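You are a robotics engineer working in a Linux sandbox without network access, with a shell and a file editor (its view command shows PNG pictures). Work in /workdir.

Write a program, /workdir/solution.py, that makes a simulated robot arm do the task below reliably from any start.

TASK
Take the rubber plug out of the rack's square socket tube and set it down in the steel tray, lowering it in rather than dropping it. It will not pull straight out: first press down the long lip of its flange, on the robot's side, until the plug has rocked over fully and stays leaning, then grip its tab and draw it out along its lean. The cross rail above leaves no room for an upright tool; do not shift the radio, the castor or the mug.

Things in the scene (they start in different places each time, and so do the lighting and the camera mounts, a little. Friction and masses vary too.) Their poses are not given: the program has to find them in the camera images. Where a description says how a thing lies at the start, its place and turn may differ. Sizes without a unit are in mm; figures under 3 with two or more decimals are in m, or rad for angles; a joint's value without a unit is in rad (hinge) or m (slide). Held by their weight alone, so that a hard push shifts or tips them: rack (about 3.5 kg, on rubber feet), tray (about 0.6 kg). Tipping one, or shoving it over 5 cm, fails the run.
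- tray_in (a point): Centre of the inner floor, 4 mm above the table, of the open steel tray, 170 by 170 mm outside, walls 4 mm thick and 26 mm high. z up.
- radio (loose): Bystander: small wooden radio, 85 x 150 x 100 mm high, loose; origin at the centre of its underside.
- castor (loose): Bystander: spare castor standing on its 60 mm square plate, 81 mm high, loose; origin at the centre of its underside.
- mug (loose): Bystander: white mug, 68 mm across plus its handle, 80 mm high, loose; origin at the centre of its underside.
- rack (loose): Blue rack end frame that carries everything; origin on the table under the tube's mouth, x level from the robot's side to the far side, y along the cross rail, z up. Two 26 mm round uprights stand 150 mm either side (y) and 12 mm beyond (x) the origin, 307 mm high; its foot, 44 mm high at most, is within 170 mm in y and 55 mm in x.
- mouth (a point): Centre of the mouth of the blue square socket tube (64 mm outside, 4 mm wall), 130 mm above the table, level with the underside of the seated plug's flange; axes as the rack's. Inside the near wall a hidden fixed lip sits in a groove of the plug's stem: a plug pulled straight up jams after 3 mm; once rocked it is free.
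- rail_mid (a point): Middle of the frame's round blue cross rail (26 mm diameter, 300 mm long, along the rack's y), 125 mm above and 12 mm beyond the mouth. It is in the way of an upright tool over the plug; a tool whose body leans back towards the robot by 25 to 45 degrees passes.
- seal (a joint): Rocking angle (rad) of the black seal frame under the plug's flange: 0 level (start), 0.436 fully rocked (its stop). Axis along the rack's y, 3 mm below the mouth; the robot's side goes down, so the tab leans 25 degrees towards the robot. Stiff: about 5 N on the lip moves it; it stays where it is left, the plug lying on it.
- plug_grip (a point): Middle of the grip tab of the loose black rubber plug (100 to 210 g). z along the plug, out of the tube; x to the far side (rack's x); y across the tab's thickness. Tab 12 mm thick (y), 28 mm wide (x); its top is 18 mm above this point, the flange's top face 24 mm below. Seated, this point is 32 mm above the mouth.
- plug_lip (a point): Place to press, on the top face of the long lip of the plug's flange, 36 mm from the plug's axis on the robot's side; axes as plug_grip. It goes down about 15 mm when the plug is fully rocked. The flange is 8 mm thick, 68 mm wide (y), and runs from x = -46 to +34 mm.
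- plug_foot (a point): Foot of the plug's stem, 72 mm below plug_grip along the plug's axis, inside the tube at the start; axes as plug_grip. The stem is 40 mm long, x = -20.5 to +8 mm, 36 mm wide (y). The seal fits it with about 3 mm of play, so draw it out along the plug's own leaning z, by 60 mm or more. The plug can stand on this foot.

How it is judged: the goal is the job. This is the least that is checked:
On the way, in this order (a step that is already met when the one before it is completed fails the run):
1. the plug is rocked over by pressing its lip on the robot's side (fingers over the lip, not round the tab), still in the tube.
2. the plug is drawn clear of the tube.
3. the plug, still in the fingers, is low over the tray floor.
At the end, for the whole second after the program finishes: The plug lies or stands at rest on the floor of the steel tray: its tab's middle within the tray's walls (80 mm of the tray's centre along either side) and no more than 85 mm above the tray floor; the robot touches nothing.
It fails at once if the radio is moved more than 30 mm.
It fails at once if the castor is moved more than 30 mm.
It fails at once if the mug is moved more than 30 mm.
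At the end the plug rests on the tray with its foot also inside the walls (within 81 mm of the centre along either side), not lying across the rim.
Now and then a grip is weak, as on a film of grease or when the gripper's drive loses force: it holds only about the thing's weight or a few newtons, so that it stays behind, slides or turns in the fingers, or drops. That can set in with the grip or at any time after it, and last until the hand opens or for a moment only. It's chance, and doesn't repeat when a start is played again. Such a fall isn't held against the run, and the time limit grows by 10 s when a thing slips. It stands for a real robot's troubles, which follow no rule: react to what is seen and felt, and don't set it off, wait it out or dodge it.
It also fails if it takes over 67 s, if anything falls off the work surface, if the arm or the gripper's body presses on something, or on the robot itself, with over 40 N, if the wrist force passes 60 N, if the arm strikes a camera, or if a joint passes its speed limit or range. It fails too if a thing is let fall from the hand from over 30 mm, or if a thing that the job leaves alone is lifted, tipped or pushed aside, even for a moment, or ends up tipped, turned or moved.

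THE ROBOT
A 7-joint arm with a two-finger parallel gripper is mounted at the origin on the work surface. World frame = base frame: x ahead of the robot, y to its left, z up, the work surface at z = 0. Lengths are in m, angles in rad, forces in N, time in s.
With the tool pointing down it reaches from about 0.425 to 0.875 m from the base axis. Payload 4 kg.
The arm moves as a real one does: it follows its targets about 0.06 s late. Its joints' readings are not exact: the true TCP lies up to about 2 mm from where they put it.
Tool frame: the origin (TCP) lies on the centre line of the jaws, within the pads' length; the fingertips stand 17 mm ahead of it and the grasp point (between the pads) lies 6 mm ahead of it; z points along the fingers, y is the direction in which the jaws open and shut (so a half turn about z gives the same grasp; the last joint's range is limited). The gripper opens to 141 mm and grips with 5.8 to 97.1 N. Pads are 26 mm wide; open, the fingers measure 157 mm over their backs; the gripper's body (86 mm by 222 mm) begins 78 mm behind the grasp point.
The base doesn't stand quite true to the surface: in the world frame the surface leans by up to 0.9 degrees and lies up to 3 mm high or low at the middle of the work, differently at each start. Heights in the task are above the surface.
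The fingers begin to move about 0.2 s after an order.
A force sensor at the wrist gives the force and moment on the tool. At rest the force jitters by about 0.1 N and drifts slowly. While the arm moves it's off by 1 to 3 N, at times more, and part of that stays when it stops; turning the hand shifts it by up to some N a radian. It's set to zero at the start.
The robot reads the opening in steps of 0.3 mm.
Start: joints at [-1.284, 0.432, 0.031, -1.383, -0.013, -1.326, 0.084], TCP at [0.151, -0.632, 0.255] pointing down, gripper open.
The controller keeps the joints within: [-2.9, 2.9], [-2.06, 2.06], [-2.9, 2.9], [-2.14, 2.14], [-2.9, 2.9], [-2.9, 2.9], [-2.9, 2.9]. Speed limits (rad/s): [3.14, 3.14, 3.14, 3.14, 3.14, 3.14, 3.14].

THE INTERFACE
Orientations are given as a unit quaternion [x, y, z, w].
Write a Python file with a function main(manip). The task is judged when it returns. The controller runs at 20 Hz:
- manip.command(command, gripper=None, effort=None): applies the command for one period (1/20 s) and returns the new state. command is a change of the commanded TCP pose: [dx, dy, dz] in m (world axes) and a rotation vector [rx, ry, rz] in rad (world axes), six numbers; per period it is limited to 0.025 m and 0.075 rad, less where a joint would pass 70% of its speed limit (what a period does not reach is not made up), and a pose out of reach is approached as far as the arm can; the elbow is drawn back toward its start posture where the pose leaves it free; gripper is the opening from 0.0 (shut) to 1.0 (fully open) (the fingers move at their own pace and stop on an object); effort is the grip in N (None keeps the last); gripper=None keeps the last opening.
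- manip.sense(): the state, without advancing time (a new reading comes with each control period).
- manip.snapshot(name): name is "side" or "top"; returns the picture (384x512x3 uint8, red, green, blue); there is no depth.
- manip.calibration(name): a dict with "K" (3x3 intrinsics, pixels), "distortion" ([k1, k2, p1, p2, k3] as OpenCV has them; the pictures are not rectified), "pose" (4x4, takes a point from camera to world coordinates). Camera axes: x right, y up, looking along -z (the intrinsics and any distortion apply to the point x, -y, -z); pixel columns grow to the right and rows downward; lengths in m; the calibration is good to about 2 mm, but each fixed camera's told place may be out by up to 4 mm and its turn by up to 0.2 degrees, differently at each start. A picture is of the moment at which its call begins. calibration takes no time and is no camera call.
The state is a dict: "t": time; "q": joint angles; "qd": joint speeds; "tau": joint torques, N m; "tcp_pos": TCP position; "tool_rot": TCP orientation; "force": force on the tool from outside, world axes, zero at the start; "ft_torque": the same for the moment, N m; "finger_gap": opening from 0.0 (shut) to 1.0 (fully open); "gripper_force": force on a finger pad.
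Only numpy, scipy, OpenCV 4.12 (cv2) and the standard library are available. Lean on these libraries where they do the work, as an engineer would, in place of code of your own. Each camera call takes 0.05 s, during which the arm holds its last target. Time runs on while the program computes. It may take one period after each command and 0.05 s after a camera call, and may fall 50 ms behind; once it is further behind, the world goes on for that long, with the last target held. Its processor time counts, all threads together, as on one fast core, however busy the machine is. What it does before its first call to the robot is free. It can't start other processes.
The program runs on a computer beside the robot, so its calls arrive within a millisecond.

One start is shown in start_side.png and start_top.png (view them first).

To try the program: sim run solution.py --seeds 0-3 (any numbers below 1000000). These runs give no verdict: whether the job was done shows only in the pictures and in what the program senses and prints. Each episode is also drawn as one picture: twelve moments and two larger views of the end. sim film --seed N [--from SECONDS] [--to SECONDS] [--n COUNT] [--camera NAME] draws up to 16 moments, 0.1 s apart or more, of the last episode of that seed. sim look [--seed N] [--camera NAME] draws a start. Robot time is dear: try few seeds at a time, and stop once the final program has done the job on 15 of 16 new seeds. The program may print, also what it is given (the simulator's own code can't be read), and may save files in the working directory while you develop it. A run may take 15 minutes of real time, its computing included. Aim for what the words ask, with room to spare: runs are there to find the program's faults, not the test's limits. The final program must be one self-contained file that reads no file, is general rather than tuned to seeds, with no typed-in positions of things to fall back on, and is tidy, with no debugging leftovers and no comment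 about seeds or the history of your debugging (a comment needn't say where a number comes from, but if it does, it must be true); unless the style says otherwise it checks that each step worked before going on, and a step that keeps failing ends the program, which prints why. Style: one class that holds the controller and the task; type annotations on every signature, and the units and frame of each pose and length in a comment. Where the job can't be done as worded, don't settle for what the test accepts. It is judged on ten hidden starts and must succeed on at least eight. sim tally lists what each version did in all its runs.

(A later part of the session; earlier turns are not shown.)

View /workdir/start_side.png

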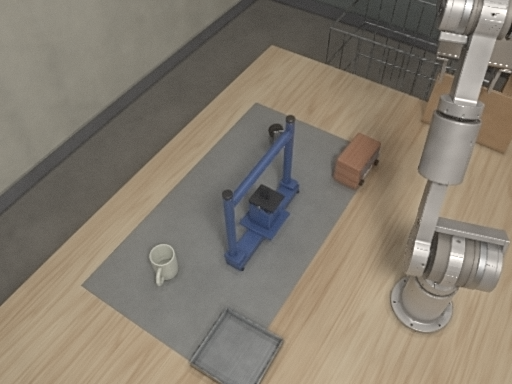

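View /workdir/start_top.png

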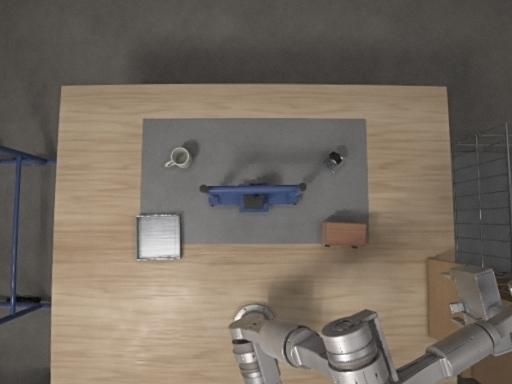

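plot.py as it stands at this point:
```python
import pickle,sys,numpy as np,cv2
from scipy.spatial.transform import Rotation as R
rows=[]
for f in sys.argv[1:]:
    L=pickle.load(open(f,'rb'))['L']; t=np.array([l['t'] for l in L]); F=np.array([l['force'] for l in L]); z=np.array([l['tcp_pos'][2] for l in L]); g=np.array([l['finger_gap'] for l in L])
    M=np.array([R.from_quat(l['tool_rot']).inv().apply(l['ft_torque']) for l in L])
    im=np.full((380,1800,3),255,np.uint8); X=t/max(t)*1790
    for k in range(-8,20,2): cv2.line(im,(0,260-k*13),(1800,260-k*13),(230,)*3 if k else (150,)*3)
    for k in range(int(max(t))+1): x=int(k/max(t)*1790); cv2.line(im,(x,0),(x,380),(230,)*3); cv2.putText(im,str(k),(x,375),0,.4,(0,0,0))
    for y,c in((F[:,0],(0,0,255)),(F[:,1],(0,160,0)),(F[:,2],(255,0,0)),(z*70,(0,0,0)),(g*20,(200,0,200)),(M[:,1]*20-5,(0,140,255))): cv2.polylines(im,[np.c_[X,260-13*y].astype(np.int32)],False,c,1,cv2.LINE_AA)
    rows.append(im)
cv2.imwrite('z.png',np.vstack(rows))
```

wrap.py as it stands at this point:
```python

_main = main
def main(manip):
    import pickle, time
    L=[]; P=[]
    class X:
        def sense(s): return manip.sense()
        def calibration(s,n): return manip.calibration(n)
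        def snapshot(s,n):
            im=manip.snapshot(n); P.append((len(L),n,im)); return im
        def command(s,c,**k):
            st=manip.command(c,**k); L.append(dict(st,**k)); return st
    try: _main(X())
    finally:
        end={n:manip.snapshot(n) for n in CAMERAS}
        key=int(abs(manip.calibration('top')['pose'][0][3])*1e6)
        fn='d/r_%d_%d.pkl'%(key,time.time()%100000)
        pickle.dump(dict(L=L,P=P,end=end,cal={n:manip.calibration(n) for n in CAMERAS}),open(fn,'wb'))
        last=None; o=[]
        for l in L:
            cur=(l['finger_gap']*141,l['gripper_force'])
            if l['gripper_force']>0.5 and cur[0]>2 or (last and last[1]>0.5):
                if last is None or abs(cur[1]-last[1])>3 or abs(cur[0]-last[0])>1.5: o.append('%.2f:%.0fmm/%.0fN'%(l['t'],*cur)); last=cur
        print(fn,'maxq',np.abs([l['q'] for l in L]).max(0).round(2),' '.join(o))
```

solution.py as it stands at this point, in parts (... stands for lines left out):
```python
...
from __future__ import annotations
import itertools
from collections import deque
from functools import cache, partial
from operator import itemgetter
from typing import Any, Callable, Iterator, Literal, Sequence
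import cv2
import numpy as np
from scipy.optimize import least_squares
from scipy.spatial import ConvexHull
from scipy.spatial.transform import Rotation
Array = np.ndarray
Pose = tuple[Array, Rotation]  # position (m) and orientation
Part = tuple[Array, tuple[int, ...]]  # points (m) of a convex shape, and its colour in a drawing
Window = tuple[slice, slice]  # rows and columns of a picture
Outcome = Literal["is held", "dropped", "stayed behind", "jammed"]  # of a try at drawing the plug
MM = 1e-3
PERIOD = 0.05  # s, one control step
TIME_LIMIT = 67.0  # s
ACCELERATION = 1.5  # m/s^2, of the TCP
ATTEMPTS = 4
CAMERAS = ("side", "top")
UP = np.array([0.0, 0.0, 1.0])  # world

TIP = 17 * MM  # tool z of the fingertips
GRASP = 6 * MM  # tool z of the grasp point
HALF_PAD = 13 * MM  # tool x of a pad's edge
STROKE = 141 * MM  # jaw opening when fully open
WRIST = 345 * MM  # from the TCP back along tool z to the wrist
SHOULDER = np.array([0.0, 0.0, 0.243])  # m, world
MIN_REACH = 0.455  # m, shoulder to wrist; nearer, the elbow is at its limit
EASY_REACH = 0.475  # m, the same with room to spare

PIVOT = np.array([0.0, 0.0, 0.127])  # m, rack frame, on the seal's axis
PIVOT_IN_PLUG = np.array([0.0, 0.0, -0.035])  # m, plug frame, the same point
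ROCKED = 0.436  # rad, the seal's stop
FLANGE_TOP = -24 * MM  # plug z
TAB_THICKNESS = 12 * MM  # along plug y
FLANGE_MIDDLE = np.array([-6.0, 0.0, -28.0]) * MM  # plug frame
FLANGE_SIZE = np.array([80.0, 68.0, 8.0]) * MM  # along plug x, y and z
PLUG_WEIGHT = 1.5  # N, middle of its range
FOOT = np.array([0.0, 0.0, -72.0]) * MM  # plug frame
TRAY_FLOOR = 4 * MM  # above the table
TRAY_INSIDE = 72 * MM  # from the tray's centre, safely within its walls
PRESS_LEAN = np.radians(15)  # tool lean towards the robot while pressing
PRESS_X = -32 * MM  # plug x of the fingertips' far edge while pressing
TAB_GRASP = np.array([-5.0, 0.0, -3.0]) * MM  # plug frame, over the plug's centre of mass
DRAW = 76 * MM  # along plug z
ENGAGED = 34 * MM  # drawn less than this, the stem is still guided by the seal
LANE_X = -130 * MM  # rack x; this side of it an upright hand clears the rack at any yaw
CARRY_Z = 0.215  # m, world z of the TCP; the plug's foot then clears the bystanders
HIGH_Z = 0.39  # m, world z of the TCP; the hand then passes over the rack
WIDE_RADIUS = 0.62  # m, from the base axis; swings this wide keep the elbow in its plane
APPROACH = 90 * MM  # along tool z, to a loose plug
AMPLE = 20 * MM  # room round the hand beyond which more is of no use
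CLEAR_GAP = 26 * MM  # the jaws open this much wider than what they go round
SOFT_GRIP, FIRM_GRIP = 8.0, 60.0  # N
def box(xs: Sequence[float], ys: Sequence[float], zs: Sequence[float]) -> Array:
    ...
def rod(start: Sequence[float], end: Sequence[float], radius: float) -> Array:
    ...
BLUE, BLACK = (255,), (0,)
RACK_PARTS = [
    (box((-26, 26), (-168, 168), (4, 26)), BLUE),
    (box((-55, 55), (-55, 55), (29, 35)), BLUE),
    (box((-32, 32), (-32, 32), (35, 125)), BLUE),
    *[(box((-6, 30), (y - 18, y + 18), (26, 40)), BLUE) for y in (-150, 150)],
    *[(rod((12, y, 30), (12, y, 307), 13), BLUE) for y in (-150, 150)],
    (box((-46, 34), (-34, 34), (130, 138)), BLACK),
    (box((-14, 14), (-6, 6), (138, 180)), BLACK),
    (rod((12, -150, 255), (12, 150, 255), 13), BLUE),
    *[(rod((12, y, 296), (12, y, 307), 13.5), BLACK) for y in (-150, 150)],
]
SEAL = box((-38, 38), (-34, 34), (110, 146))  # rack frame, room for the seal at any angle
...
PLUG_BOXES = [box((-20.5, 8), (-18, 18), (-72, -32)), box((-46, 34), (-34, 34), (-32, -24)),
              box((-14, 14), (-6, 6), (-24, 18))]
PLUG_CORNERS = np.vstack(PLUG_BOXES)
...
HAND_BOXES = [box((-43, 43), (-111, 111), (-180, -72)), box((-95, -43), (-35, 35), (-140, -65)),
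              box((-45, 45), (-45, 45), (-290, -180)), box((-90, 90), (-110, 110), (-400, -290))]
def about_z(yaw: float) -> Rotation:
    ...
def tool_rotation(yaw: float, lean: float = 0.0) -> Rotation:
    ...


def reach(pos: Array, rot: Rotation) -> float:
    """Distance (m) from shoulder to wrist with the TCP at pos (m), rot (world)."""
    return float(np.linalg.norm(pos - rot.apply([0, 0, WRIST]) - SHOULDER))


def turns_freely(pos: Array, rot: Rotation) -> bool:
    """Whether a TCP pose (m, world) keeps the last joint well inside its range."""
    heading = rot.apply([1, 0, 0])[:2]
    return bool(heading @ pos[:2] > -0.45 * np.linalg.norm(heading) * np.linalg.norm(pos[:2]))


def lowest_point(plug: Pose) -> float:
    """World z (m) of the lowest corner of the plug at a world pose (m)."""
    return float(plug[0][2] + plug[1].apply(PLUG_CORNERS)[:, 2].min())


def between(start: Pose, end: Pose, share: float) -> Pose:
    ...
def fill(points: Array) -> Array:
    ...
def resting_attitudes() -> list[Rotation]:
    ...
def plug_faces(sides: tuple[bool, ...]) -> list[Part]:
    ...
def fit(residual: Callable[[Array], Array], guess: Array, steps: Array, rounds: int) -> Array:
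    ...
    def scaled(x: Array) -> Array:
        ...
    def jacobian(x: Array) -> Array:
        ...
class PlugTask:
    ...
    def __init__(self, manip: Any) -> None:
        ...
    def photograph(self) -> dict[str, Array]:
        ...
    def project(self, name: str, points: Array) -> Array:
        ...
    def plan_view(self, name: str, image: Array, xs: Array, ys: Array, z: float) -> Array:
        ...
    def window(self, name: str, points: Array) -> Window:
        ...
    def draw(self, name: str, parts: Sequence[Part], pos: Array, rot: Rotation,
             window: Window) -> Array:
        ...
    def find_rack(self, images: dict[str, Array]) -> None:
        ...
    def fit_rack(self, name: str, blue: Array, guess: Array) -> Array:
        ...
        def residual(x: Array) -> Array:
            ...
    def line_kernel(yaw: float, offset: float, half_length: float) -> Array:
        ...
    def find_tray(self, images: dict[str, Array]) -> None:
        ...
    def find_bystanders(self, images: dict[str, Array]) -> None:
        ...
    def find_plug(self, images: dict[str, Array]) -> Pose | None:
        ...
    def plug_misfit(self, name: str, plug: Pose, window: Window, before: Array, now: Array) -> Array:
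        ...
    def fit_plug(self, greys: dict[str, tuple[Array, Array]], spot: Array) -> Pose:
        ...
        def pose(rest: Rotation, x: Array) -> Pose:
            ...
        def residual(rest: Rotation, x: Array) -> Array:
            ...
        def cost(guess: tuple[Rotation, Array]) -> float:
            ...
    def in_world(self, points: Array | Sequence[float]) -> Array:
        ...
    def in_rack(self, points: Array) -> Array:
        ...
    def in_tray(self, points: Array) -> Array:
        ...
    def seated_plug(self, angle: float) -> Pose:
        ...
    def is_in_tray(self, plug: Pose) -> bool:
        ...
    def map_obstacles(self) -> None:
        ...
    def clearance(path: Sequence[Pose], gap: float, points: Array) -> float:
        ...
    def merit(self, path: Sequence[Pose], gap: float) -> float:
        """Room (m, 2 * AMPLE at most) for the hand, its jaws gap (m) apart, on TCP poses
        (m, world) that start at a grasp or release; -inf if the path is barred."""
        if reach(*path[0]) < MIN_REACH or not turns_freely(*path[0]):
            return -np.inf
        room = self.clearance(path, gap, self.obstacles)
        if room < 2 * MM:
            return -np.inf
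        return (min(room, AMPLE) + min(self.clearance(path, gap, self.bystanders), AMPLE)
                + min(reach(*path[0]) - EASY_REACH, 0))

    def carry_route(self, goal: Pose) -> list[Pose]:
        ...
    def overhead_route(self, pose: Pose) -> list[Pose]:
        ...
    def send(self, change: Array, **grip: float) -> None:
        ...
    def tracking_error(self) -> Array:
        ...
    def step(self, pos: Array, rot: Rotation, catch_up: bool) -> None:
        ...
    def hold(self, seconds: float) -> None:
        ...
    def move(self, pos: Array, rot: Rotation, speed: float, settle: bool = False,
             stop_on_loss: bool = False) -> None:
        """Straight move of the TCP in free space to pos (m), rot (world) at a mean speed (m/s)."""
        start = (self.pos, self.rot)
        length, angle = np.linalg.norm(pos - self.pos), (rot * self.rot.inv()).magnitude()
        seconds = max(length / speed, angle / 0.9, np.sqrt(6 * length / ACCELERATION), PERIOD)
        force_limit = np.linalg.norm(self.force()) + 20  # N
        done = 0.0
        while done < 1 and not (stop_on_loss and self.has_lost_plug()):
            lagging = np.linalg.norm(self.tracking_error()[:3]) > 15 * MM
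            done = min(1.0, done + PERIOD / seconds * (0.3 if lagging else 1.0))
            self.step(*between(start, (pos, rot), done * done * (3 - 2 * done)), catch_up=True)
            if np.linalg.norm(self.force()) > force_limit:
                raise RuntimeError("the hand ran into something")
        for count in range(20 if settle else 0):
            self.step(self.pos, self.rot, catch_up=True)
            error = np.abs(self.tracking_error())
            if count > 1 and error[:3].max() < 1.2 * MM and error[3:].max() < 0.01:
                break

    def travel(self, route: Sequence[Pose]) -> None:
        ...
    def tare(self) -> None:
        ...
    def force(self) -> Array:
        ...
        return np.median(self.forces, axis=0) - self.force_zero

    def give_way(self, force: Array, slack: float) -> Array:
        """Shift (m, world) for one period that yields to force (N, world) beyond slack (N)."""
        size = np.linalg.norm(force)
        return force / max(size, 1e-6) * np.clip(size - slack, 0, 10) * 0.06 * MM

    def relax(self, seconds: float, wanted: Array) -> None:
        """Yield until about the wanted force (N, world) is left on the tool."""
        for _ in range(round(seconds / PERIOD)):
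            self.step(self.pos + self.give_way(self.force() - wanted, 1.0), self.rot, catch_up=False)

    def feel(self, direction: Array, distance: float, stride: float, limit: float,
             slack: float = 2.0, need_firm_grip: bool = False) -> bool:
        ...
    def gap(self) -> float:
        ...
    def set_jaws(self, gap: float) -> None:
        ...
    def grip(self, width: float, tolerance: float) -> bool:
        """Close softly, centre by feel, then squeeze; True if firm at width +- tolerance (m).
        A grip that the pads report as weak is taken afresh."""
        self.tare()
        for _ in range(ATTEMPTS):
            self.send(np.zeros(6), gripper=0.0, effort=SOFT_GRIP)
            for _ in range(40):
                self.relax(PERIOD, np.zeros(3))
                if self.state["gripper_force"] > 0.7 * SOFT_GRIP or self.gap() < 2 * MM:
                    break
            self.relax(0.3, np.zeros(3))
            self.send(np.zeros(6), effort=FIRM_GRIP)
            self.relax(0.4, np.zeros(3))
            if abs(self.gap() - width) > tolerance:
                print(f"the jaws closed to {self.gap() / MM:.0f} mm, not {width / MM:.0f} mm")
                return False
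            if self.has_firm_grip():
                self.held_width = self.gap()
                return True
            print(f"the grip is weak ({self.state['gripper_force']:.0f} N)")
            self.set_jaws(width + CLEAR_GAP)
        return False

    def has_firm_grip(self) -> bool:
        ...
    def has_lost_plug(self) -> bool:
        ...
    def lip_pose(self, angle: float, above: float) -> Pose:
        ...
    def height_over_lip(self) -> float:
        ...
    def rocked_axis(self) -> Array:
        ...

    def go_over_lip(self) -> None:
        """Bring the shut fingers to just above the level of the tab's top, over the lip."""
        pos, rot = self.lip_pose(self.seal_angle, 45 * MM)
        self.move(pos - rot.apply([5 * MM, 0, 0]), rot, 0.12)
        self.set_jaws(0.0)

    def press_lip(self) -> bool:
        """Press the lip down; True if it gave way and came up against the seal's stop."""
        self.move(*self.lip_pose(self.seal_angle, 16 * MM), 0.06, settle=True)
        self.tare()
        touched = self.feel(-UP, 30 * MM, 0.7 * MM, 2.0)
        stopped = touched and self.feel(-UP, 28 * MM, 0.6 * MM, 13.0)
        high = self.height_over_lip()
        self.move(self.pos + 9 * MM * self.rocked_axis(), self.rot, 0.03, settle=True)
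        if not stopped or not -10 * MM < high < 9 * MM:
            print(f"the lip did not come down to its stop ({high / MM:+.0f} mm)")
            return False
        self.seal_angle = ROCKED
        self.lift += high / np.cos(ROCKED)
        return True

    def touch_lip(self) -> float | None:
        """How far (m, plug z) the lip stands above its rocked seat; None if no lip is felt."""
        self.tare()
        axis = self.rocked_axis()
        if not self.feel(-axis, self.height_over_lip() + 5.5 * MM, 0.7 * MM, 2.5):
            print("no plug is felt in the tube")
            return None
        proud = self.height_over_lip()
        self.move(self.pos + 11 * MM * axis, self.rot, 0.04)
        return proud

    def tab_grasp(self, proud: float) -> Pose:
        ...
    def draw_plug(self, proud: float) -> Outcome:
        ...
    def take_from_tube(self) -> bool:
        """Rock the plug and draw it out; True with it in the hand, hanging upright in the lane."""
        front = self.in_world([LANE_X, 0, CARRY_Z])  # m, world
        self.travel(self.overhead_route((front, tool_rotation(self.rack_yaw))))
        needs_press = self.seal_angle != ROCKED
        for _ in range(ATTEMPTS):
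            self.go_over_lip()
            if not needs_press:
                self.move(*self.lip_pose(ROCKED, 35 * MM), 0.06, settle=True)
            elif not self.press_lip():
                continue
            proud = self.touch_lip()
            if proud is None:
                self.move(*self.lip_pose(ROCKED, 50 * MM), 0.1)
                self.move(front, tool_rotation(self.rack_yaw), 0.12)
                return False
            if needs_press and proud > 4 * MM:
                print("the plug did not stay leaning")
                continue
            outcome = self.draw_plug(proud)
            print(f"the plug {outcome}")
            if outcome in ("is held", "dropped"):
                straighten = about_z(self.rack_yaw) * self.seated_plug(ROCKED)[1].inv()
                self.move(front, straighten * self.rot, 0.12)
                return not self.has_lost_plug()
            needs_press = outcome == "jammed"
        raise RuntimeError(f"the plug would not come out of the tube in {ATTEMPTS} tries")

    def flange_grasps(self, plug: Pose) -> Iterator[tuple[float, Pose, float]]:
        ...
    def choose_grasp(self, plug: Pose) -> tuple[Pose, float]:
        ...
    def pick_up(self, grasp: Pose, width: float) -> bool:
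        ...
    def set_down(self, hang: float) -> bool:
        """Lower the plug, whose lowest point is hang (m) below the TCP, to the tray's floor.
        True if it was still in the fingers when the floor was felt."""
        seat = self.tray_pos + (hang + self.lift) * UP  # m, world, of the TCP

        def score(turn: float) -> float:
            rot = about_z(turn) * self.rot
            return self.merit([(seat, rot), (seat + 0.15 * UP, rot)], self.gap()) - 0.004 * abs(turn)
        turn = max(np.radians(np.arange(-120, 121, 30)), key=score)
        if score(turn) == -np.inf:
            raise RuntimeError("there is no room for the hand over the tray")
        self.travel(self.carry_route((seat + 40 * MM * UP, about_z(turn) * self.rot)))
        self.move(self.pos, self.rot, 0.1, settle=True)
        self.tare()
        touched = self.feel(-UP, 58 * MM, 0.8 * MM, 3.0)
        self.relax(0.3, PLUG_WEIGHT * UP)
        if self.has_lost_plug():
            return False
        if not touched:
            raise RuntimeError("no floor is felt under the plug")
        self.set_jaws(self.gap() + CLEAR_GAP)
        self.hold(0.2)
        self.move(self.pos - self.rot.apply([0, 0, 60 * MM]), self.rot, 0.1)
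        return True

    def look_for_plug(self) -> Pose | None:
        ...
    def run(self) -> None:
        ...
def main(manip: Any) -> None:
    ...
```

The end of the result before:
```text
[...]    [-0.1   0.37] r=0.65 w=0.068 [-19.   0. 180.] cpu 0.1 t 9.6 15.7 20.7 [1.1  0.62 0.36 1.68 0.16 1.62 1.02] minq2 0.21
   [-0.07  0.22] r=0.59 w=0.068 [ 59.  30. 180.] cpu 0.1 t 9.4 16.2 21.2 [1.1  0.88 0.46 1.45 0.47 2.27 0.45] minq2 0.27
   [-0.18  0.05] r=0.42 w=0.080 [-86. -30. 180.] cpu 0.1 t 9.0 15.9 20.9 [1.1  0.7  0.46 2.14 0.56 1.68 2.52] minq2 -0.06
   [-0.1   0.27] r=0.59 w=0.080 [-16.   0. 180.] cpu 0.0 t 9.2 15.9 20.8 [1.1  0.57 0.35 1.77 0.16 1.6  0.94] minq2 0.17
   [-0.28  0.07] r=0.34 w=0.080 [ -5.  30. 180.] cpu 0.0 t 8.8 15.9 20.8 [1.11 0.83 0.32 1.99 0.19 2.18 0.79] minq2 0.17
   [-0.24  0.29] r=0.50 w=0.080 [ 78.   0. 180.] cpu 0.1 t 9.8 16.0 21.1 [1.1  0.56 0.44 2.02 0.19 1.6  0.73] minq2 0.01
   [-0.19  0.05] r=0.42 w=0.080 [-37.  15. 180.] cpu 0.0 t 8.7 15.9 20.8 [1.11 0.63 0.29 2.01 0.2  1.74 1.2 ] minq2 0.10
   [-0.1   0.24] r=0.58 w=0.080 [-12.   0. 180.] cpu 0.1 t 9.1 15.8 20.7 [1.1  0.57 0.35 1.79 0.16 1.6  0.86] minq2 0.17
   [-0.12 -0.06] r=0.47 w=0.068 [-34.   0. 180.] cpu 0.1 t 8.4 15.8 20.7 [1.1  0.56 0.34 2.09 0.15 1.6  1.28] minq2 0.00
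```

```bash
cd /workdir; python3 - <<'E'
s=open('solution.py').read()
def rep(a,b,new):
    global s
    i=s.index(a); j=s.index(b,i); s=s[:i]+new+s[j:]
def sub(a,b):
    global s
    assert s.count(a)==1,(a,s.count(a)); s=s.replace(a,b)
rep("def turns_freely(","def lowest_point",'''def suits_arm(pos: Array, rot: Rotation) -> bool:
    """Whether elbow, wrist and last joint are within easy range at a TCP pose (m, world)."""
    wrist = pos - rot.apply([0, 0, WRIST]) - SHOULDER  # m, world axes
    span = np.linalg.norm(wrist)
    if not MIN_REACH < span < 0.97 * (UPPER_ARM + FOREARM):
        return False
    dip = np.arccos((FOREARM**2 + span**2 - UPPER_ARM**2) / (2 * FOREARM * span))
    forearm = Rotation.from_euler(
        "ZY", [np.arctan2(wrist[1], wrist[0]), dip - np.arcsin(wrist[2] / span)]).apply([1, 0, 0])
    heading = rot.apply([1, 0, 0])
    twist = np.angle(complex(*heading[:2]) / complex(*pos[:2]))
    return bool(forearm @ rot.apply(UP) > np.cos(2.2) and abs(twist) < 2.0)


''')
sub("if reach(*path[0]) < MIN_REACH or not turns_freely(*path[0]):","if not suits_arm(*path[0]):")
sub("+ min(reach(*path[0]) - EASY_REACH, 0))","+ 0.4 * min(reach(*path[0]) - EASY_REACH - AMPLE, 0))")
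sub("MIN_REACH = 0.455","UPPER_ARM, FOREARM = 0.513, 0.444  # m\nMIN_REACH = 0.455")
open('solution.py','w').write(s)
w=open('wrap.py').read().replace("        end={n:manip.snapshot(n) for n in CAMERAS}\n","        end=None\n").replace("manip.calibration('top')['pose']","CAL['top']['pose']").replace("cal={n:manip.calibration(n) for n in CAMERAS}","cal=CAL").replace("    L=[]; P=[]","    L=[]; P=[]; CAL={n:manip.calibration(n) for n in CAMERAS}")
open('wrap.py','w').write(w)
E
OPENBLAS_NUM_THREADS=1 python3 mock.py | grep -E "<<<|cannot|no room"; mv d/r_* old; (cat solution.py; echo "LO,HI=1.2,5.5"; cat drop.py trace.py wrap.py) > dev.py; sim run dev.py --seeds 12-17
```

```text
seed 12: ran (51.95 s, 6.25 s of it while the program computed)
  peaks (forces smoothed over 0.04 s; joint_speed as a share of its limit): {'wrist_N': 14.33, 'joint_speed': 0.31}
  printed:
      10.3 press_lip (True, np.float64(0.6))
      11.4 touch_lip 0.8
    DEV DROP at 2.84 [-0.052 -0.001  0.23 ]
      17.1 draw_plug is held
    the plug is held
      21.9 look_for_plug ('rack', array([-0.225, -0.049,  0.014]), 'tray', array([-0.042, -0.277,  0.01 ]), 'up', array([ 0.01,  0.86, -0.52]))
    the plug has to be taken again
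      21.9 choose_grasp (array([0.308, 0.086, 0.043]), array([  51.,   30., -179.]), np.float64(0.08), 0.483)
      34.1 pick_up True
      41.9 set_down True
      47.1 look_for_plug ('rack', array([-0.235,  0.247,  0.012]), 'tray', array([0.006, 0.016, 0.008]), 'up', array([-0.02,  0.84, -0.54]))
    done: the plug is seen at rest in the tray
    d/r_385464_18985.pkl maxq [1.28 0.72 0.44 2.12 0.35 2.11 0.87] 13.40:16mm/1N 13.45:12mm/8N 13.80:12mm/60N 17.30:14mm/0N 32.40:80mm/8N 32.75:80mm/60N 40.70:80mm/20N 40.90:83mm/0N
seed 13: ran (51.94 s, 6.89 s of it while the program computed)
  peaks (forces smoothed over 0.04 s; joint_speed as a share of its limit): {'wrist_N': 13.63, 'joint_speed': 0.36}
  printed:
      11.1 press_lip (True, np.float64(-1.2))
      12.1 touch_lip 1.6
    DEV DROP at 2.5 [-0.047  0.     0.217]
      17.9 draw_plug is held
    the plug is held
      22.5 look_for_plug ('rack', array([-0.274, -0.02 ,  0.047]), 'tray', array([-0.063, -0.145,  0.043]), 'up', array([-0.84, -0.03,  0.54]))
    the plug has to be taken again
      22.5 choose_grasp (array([0.364, 0.108, 0.058]), array([-16.,  15., 178.]), np.float64(0.068), 0.486)
      35.8 pick_up True
      43.0 set_down True
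      47.8 look_for_plug ('rack', array([-0.213,  0.128,  0.053]), 'tray', array([ 0.03 , -0.015,  0.049]), 'up', array([ 0.87, -0.01,  0.49]))
    done: the plug is seen at rest in the tray
    d/r_423640_18990.pkl maxq [1.29 0.52 0.43 2.08 0.21 1.78 0.79] 14.18:16mm/1N 14.23:12mm/8N 14.58:12mm/60N 17.73:14mm/0N 34.05:69mm/8N 34.40:68mm/60N 41.85:68mm/20N 42.05:71mm/0N
seed 14: ran (56.85 s, 7.65 s of it while the program computed)
  peaks (forces smoothed over 0.04 s; joint_speed as a share of its limit): {'wrist_N': 14.47, 'joint_speed': 0.35}
  printed:
      10.8 press_lip (True, np.float64(-1.1))
      11.9 touch_lip 1.2
      17.6 draw_plug is held
    the plug is held
    DEV DROP at 4.53 [-0.153  0.192  0.215]
      20.6 set_down False
      25.5 look_for_plug ('rack', array([-0.126,  0.402,  0.013]), 'tray', array([0.026, 0.067, 0.009]), 'up', array([-0.01, -0.83, -0.56]))
    the plug has to be taken again
      25.5 choose_grasp (array([0.378, 0.429, 0.051]), array([  82.,    0., -180.]), np.float64(0.08), 0.593)
      39.1 pick_up True
      46.2 set_down True
      51.5 look_for_plug ('rack', array([-0.166,  0.354,  0.012]), 'tray', array([0.003, 0.009, 0.008]), 'up', array([-0.01, -0.83, -0.56]))
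    done: the plug is seen at rest in the tray
    d/r_400102_18991.pkl maxq [1.28 0.54 0.52 2.09 0.22 1.6  0.75] 13.94:16mm/1N 13.99:12mm/8N 14.34:12mm/60N 19.54:14mm/0N 37.35:81mm/8N 37.70:80mm/60N 45.00:80mm/20N 45.20:83mm/0N
seed 15: ran (51.57 s, 7.27 s of it while the program computed)
  peaks (forces smoothed over 0.04 s; joint_speed as a share of its limit): {'wrist_N': 14.56, 'joint_speed': 0.33}
  printed:
      10.0 press_lip (True, np.float64(-5.7))
      11.0 touch_lip 1.9
    DEV DROP at 2.41 [-0.046 -0.     0.212]
      16.7 draw_plug is held
    the plug is held
      21.4 look_for_plug ('rack', array([-0.245, -0.045,  0.043]), 'tray', array([-0.038, -0.244,  0.039]), 'up', array([-0.84, -0.09,  0.53]))
    the plug has to be taken again
      21.4 choose_grasp (array([0.302, 0.087, 0.049]), array([-12.,  30., 174.]), np.float64(0.068), 0.495)
      34.1 pick_up True
      41.4 set_down True
      46.4 look_for_plug ('rack', array([-0.253,  0.203,  0.056]), 'tray', array([ 0.034, -0.006,  0.052]), 'up', array([0.85, 0.06, 0.52]))
    done: the plug is seen at rest in the tray
    d/r_380538_18989.pkl maxq [1.28 0.59 0.42 2.09 0.36 1.96 0.89] 13.09:16mm/1N 13.14:12mm/8N 13.49:12mm/60N 16.59:14mm/0N 32.17:85mm/1N 32.23:79mm/0N 32.33:71mm/8N 32.67:70mm/59N 40.17:70mm/20N 40.38:73mm/0N
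seed 16: ran (42.23 s, 3.33 s of it while the program computed)
  peaks (forces smoothed over 0.04 s; joint_speed as a share of its limit): {'wrist_N': 13.87, 'joint_speed': 0.31}
  printed:
      9.4 press_lip (True, np.float64(4.0))
      10.5 touch_lip 0.4
      16.3 draw_plug is held
    the plug is held
    DEV DROP at 3.05 [-0.053  0.003  0.236]
      20.9 look_for_plug ('rack', array([-0.081,  0.101,  0.043]), 'tray', array([-0.022, -0.29 ,  0.039]), 'up', array([0.87, 0.11, 0.48]))
    the plug has to be taken again
      20.9 choose_grasp (array([0.461, 0.193, 0.066]), array([  9.,   0., 151.]), np.float64(0.008), 0.576)
      33.5 pick_up True
    stopped: no floor is felt under the plug
    d/r_393179_19029.pkl maxq [1.29 0.81 0.43 2.13 0.49 1.78 0.94] 12.52:16mm/1N 12.57:12mm/8N 12.92:12mm/60N 16.62:14mm/0N 31.23:34mm/1N 31.63:31mm/5N 31.68:25mm/6N 31.73:19mm/9N 31.78:16mm/3N 31.83:8mm/8N 32.08:8mm/60N
seed 17: ran (49.43 s, 5.22 s of it while the program computed)
  peaks (forces smoothed over 0.04 s; joint_speed as a share of its limit): {'wrist_N': 14.56, 'joint_speed': 0.47}
  printed:
      9.4 press_lip (True, np.float64(1.2))
      10.5 touch_lip 1.1
    DEV DROP at 1.96 [-0.039 -0.     0.204]
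      15.9 draw_plug dropped
    the plug dropped
      20.5 look_for_plug ('rack', array([-0.104, -0.001,  0.022]), 'tray', array([ 0.143, -0.277,  0.018]), 'up', array([ 0.8 ,  0.  , -0.61]))
    the plug has to be taken again
      20.5 choose_grasp (array([0.529, 0.085, 0.057]), array([-14., -15., 180.]), np.float64(0.068), 0.478)
      32.2 pick_up True
      40.2 set_down True
      45.3 look_for_plug ('rack', array([-0.291,  0.257,  0.022]), 'tray', array([-0.013,  0.001,  0.018]), 'up', array([ 0.8 ,  0.  , -0.61]))
    done: the plug is seen at rest in the tray
    d/r_412577_19041.pkl maxq [1.28 0.54 0.5  2.12 0.37 1.6  1.55] 12.54:12mm/8N 12.89:12mm/60N 15.54:14mm/0N 30.49:68mm/8N 30.84:68mm/60N 38.99:68mm/20N 39.19:71mm/0N
seed 12 drawn, picture: /workdir/pics/film_36_12.png
seed 13 drawn, picture: /workdir/pics/film_36_13.png
seed 14 drawn, picture: /workdir/pics/film_36_14.png
seed 15 drawn, picture: /workdir/pics/film_36_15.png
seed 16 drawn, picture: /workdir/pics/film_36_16.png
seed 17 drawn, picture: /workdir/pics/film_36_17.png
6 run
```

```bash
cd /workdir; python3 plot.py d/r_393179* d/r_412577*; sim film --seed 16 --from 29 --to 42 --n 12; sim tally
```

View /workdir/z.png

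View /workdir/pics/film_36_16.png

```text
picture: /workdir/pics/part_2_16.png
version 1, grab.py: 12 runs, on seeds 0-11; peak wrist force 1 N, highest fall 0 mm, largest shift of a thing to be left alone 0 mm
version 2, e1.py: 1 runs, on seeds 2; peak wrist force 18 N, highest fall 0 mm, largest shift of a thing to be left alone 0 mm
version 3, solution.py: 1 runs, on seeds 2; peak wrist force 24 N, highest fall 0 mm, largest shift of a thing to be left alone 0 mm
version 4, dev.py: 4 runs, on seeds 0-3; peak wrist force 26 N, highest fall 1 mm, largest shift of a thing to be left alone 0 mm
version 5, dev.py: 6 runs, on seeds 4-9; peak wrist force 34 N, highest fall 93 mm, largest shift of a thing to be left alone 0 mm
version 6, dev.py: 6 runs, on seeds 12-17; peak wrist force 32 N, highest fall 113 mm, largest shift of a thing to be left alone 0 mm
version 7, dev.py: 6 runs, on seeds 12-17; peak wrist force 15 N, highest fall 126 mm, largest shift of a thing to be left alone 0 mm
The program as it stands hasn't run.
```

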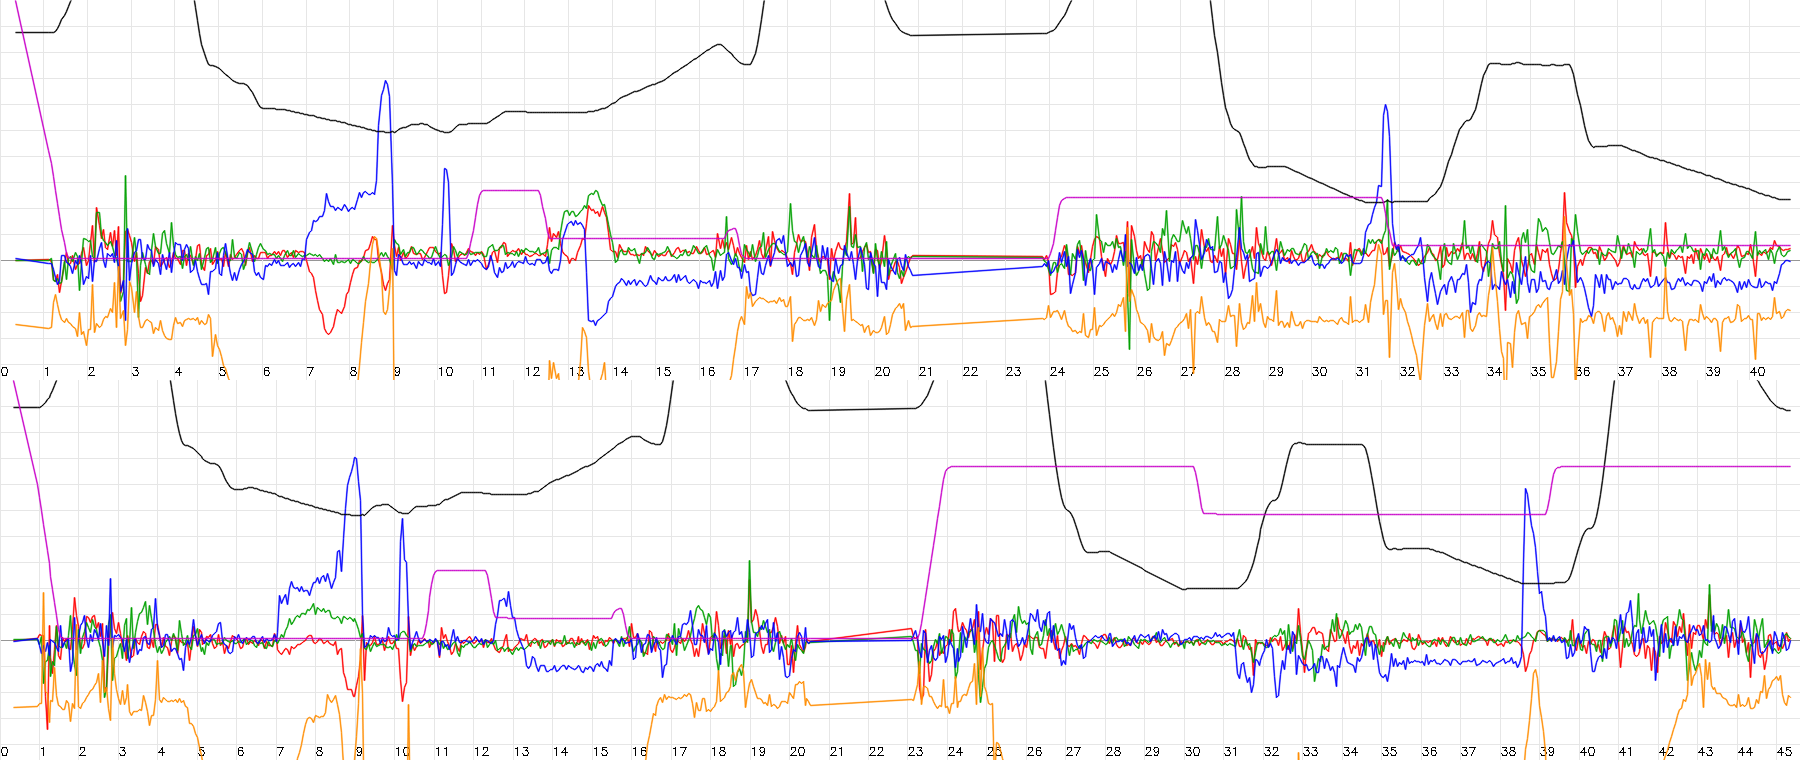

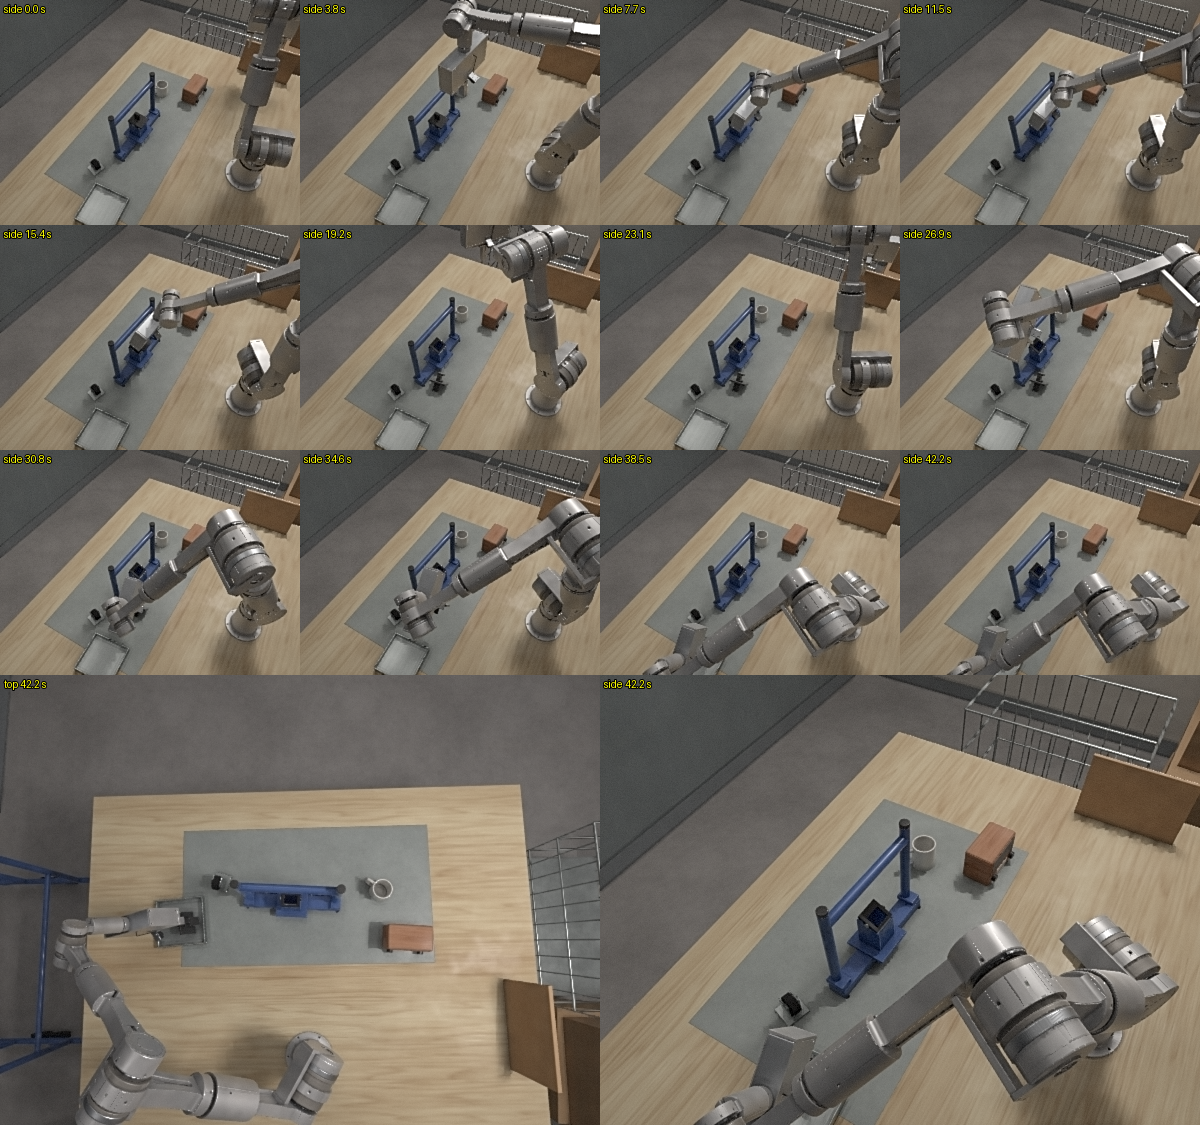

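```bash
cd /workdir; python3 - <<'E'
s=open('solution.py').read()
def rep(a,b,new):
    global s
    i=s.index(a); j=s.index(b,i); s=s[:i]+new+s[j:]
def sub(a,b):
    global s
    assert s.count(a)==1,(a,s.count(a)); s=s.replace(a,b)
sub("self.feel(-UP, 58 * MM,","self.feel(-UP, 80 * MM,")
rep("    def relax(","    def feel(",'''    def relax(self, at_least: float, wanted: Array) -> None:
        """Yield for at_least (s), then briefly on until about the wanted force (N, world) is left."""
        for count in range(round((at_least + 0.6) / PERIOD)):
            excess = self.force() - wanted
            if count * PERIOD >= at_least and np.linalg.norm(excess) < 2.5:
                break
            self.step(self.pos + self.give_way(excess, 1.0), self.rot, catch_up=False)

''')
rep("    def press_lip(","    def touch_lip(",'''    def press_lip(self, limit: float) -> bool:
        """Press the lip with up to limit (N); True if it comes to rest at the seal's stop."""
        self.move(*self.lip_pose(self.seal_angle, 16 * MM), 0.06, settle=True)
        self.tare()
        touched = self.feel(-UP, 30 * MM, 0.7 * MM, 2.0)
        stopped = touched and self.feel(-UP, 28 * MM, 0.6 * MM, limit)
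        high = self.height_over_lip()
        self.move(self.pos + 9 * MM * self.rocked_axis(), self.rot, 0.03, settle=True)
        if self.seal_angle == ROCKED:  # a plug that was let go of may sit proud of its seat
            return stopped
        if not stopped or not -12 * MM < high < 9 * MM:
            print(f"the lip did not come down to its stop ({high / MM:+.0f} mm)")
            self.seal_angle = ROCKED * float(np.clip(1 - high / LIP_TRAVEL, 0, 0.9))
            return False
        self.seal_angle = ROCKED
        self.lift = high / np.cos(ROCKED)
        return True

''')
sub("FLANGE_TOP =","LIP_TRAVEL = 15 * MM  # world z, from level to rocked\nFLANGE_TOP =")
sub('''        for _ in range(ATTEMPTS):
            self.go_over_lip()
''','''        for attempt in range(ATTEMPTS):
            was_rocked = self.seal_angle == ROCKED
            self.go_over_lip()
''')
sub("self.press_lip():","self.press_lip(13.0 + 2 * attempt):")
sub("if needs_press and proud > 4 * MM:","if not was_rocked and proud > 4.5 * MM:")
sub('''        self.move(self.pos, self.rot, 0.1, settle=True)
''','''        self.settle()
''')
sub('''        for count in range(20 if settle else 0):
''','''        if settle:
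            self.settle()

    def settle(self) -> None:
        """Give the TCP up to a second to come to the wanted pose."""
        for count in range(20):
''')
open('solution.py','w').write(s)
E
mv d/r_* old; (cat solution.py; echo "LO,HI=0.1,1.4"; cat drop.py trace.py wrap.py) > dev.py; sim run dev.py --seeds 18-20 | grep -v drawn;  (cat solution.py; echo "LO,HI=6.0,7.2"; cat drop.py trace.py wrap.py) > dev.py; sim run dev.py --seeds 21-22| grep -v drawn
```

```text
seed 18: ran (57.33 s, 3.02 s of it while the program computed)
  peaks (forces smoothed over 0.04 s; joint_speed as a share of its limit): {'wrist_N': 22.0, 'joint_speed': 0.35}
  printed:
      10.4 press_lip (True, np.float64(3.3))
      11.5 touch_lip 0.3
    DEV DROP at 0.93 [-0.027 -0.001  0.18 ]
      17.2 draw_plug stayed behind
    the plug stayed behind
      21.2 touch_lip 9.8
      26.7 draw_plug jammed
    the plug jammed
      32.1 press_lip (True, np.float64(3.3))
      33.4 touch_lip -1.3
      39.5 draw_plug is held
    the plug is held
      48.5 set_down True
      53.7 look_for_plug ('rack', array([-0.315,  0.365,  0.069]), 'tray', array([ 0.004, -0.002,  0.065]), 'up', array([-0.02,  0.04,  1.  ]))
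    done: the plug is seen at rest in the tray
    d/r_381339_19153.pkl maxq [1.28 0.53 0.42 2.   0.2  1.6  1.12] 13.44:22mm/1N 13.49:16mm/0N 13.54:12mm/8N 14.24:12mm/60N 15.84:14mm/0N 16.14:12mm/60N 16.24:12mm/20N 16.44:15mm/0N 23.44:12mm/8N 23.79:12mm/60N 25.54:12mm/20N 25.74:15mm/0N 35.74:12mm/8N 36.09:12mm/60N 47.34:12mm/20N 47.54:15mm/0N
seed 19: ran (44.95 s, 3.7 s of it while the program computed)
  peaks (forces smoothed over 0.04 s; joint_speed as a share of its limit): {'wrist_N': 25.61, 'joint_speed': 0.32}
  printed:
      9.5 press_lip (True, np.float64(1.7))
      10.6 touch_lip 0.2
    DEV DROP at 0.19 [-0.02  -0.     0.163]
      16.0 draw_plug stayed behind
    the plug stayed behind
      20.6 touch_lip -0.1
      26.4 draw_plug is held
    the plug is held
      35.4 set_down True
      40.5 look_for_plug ('rack', array([-0.207,  0.405,  0.073]), 'tray', array([0.004, 0.001, 0.069]), 'up', array([-0.05, -0.08,  1.  ]))
    done: the plug is seen at rest in the tray
    d/r_399116_19142.pkl maxq [1.28 0.52 0.53 2.13 0.21 1.6  1.03] 13.18:16mm/1N 13.23:12mm/8N 13.58:12mm/60N 14.43:14mm/0N 14.73:12mm/60N 14.83:12mm/20N 15.03:15mm/0N 22.68:12mm/8N 23.03:12mm/60N 34.13:12mm/20N 34.33:15mm/0N
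seed 20: ran (54.7 s, 3.45 s of it while the program computed)
  peaks (forces smoothed over 0.04 s; joint_speed as a share of its limit): {'wrist_N': 23.39, 'joint_speed': 0.32}
  printed:
      9.9 press_lip (True, np.float64(2.1))
      11.0 touch_lip 0.5
    DEV DROP at 0.77 [-0.024  0.002  0.176]
      17.1 draw_plug stayed behind
    the plug stayed behind
      21.1 touch_lip 9.1
    the grip is weak (4 N)
      28.3 draw_plug jammed
    the plug jammed
      33.0 press_lip (True, np.float64(2.1))
      34.0 touch_lip 1.1
      40.1 draw_plug is held
    the plug is held
      48.1 set_down True
      50.9 look_for_plug ('rack', array([-0.105, -0.287,  0.069]), 'tray', array([ 0.002, -0.009,  0.065]), 'up', array([-0.04,  0.09,  1.  ]))
    done: the plug is seen at rest in the tray
    d/r_398288_19152.pkl maxq [1.28 0.51 0.56 2.13 0.15 1.59 0.7 ] 13.03:16mm/1N 13.07:12mm/8N 13.68:12mm/60N 15.68:14mm/0N 15.97:12mm/60N 16.07:12mm/20N 16.18:12mm/6N 16.27:15mm/0N 23.18:12mm/8N 23.38:12mm/5N 24.18:15mm/0N 24.82:12mm/8N 25.43:12mm/60N 27.07:12mm/20N 27.27:15mm/0N 36.27:12mm/8N 36.77:12mm/60N 46.92:12mm/20N 47.12:15mm/0N
3 run
seed 21: ran (48.62 s, 4.72 s of it while the program computed)
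  peaks (forces smoothed over 0.04 s; joint_speed as a share of its limit): {'wrist_N': 13.58, 'joint_speed': 0.37}
  printed:
      10.8 press_lip (True, np.float64(-0.6))
      11.9 touch_lip 0.8
      18.1 draw_plug is held
    the plug is held
    DEV DROP at 6.4 [-0.219 -0.474  0.136]
      22.6 set_down False
      25.2 look_for_plug ('rack', array([-0.222, -0.473,  0.075]), 'tray', array([-0.003,  0.001,  0.071]), 'up', array([ 0.04, -0.05,  1.  ]))
    the plug has to be taken again
      25.2 choose_grasp (array([ 0.402, -0.417,  0.052]), array([ -8.,   0., 177.]), np.float64(0.068), 0.59)
      35.2 pick_up True
      42.3 set_down True
      45.0 look_for_plug ('rack', array([-0.215, -0.472,  0.075]), 'tray', array([0.004, 0.001, 0.071]), 'up', array([ 0.06, -0.04,  1.  ]))
    done: the plug is seen at rest in the tray
    d/r_427149_19205.pkl maxq [1.29 0.51 0.41 1.82 0.18 1.59 0.61] 14.00:16mm/1N 14.05:12mm/8N 14.70:12mm/60N 21.80:14mm/0N 22.10:9mm/69N 22.15:4mm/0N 33.41:68mm/8N 33.76:68mm/60N 41.06:68mm/20N 41.26:71mm/0N
seed 22: ran (58.58 s, 6.17 s of it while the program computed)
  peaks (forces smoothed over 0.04 s; joint_speed as a share of its limit): {'wrist_N': 14.59, 'joint_speed': 0.37}
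  printed:
      11.1 press_lip (True, np.float64(-3.0))
      12.2 touch_lip 0.9
    the grip is weak (9 N)
      19.9 draw_plug is held
    the plug is held
    DEV DROP at 6.62 [-0.178  0.341  0.116]
      24.5 set_down False
      29.5 look_for_plug ('rack', array([-0.172,  0.335,  0.075]), 'tray', array([ 0.007, -0.005,  0.071]), 'up', array([0.07, 0.04, 1.  ]))
    the plug has to be taken again
      29.5 choose_grasp (array([0.438, 0.316, 0.05 ]), array([   5.,    0., -178.]), np.float64(0.068), 0.554)
      42.6 pick_up True
      49.7 set_down True
      54.6 look_for_plug ('rack', array([-0.176,  0.337,  0.076]), 'tray', array([ 0.003, -0.004,  0.072]), 'up', array([0.07, 0.05, 1.  ]))
    done: the plug is seen at rest in the tray
    d/r_391483_19211.pkl maxq [1.29 0.52 0.42 1.99 0.19 1.6  0.68] 14.52:16mm/1N 14.57:12mm/8N 15.57:15mm/0N 16.22:12mm/8N 16.57:12mm/60N 23.87:14mm/0N 40.81:68mm/8N 41.16:68mm/60N 48.46:68mm/20N 48.66:71mm/0N
2 run
```

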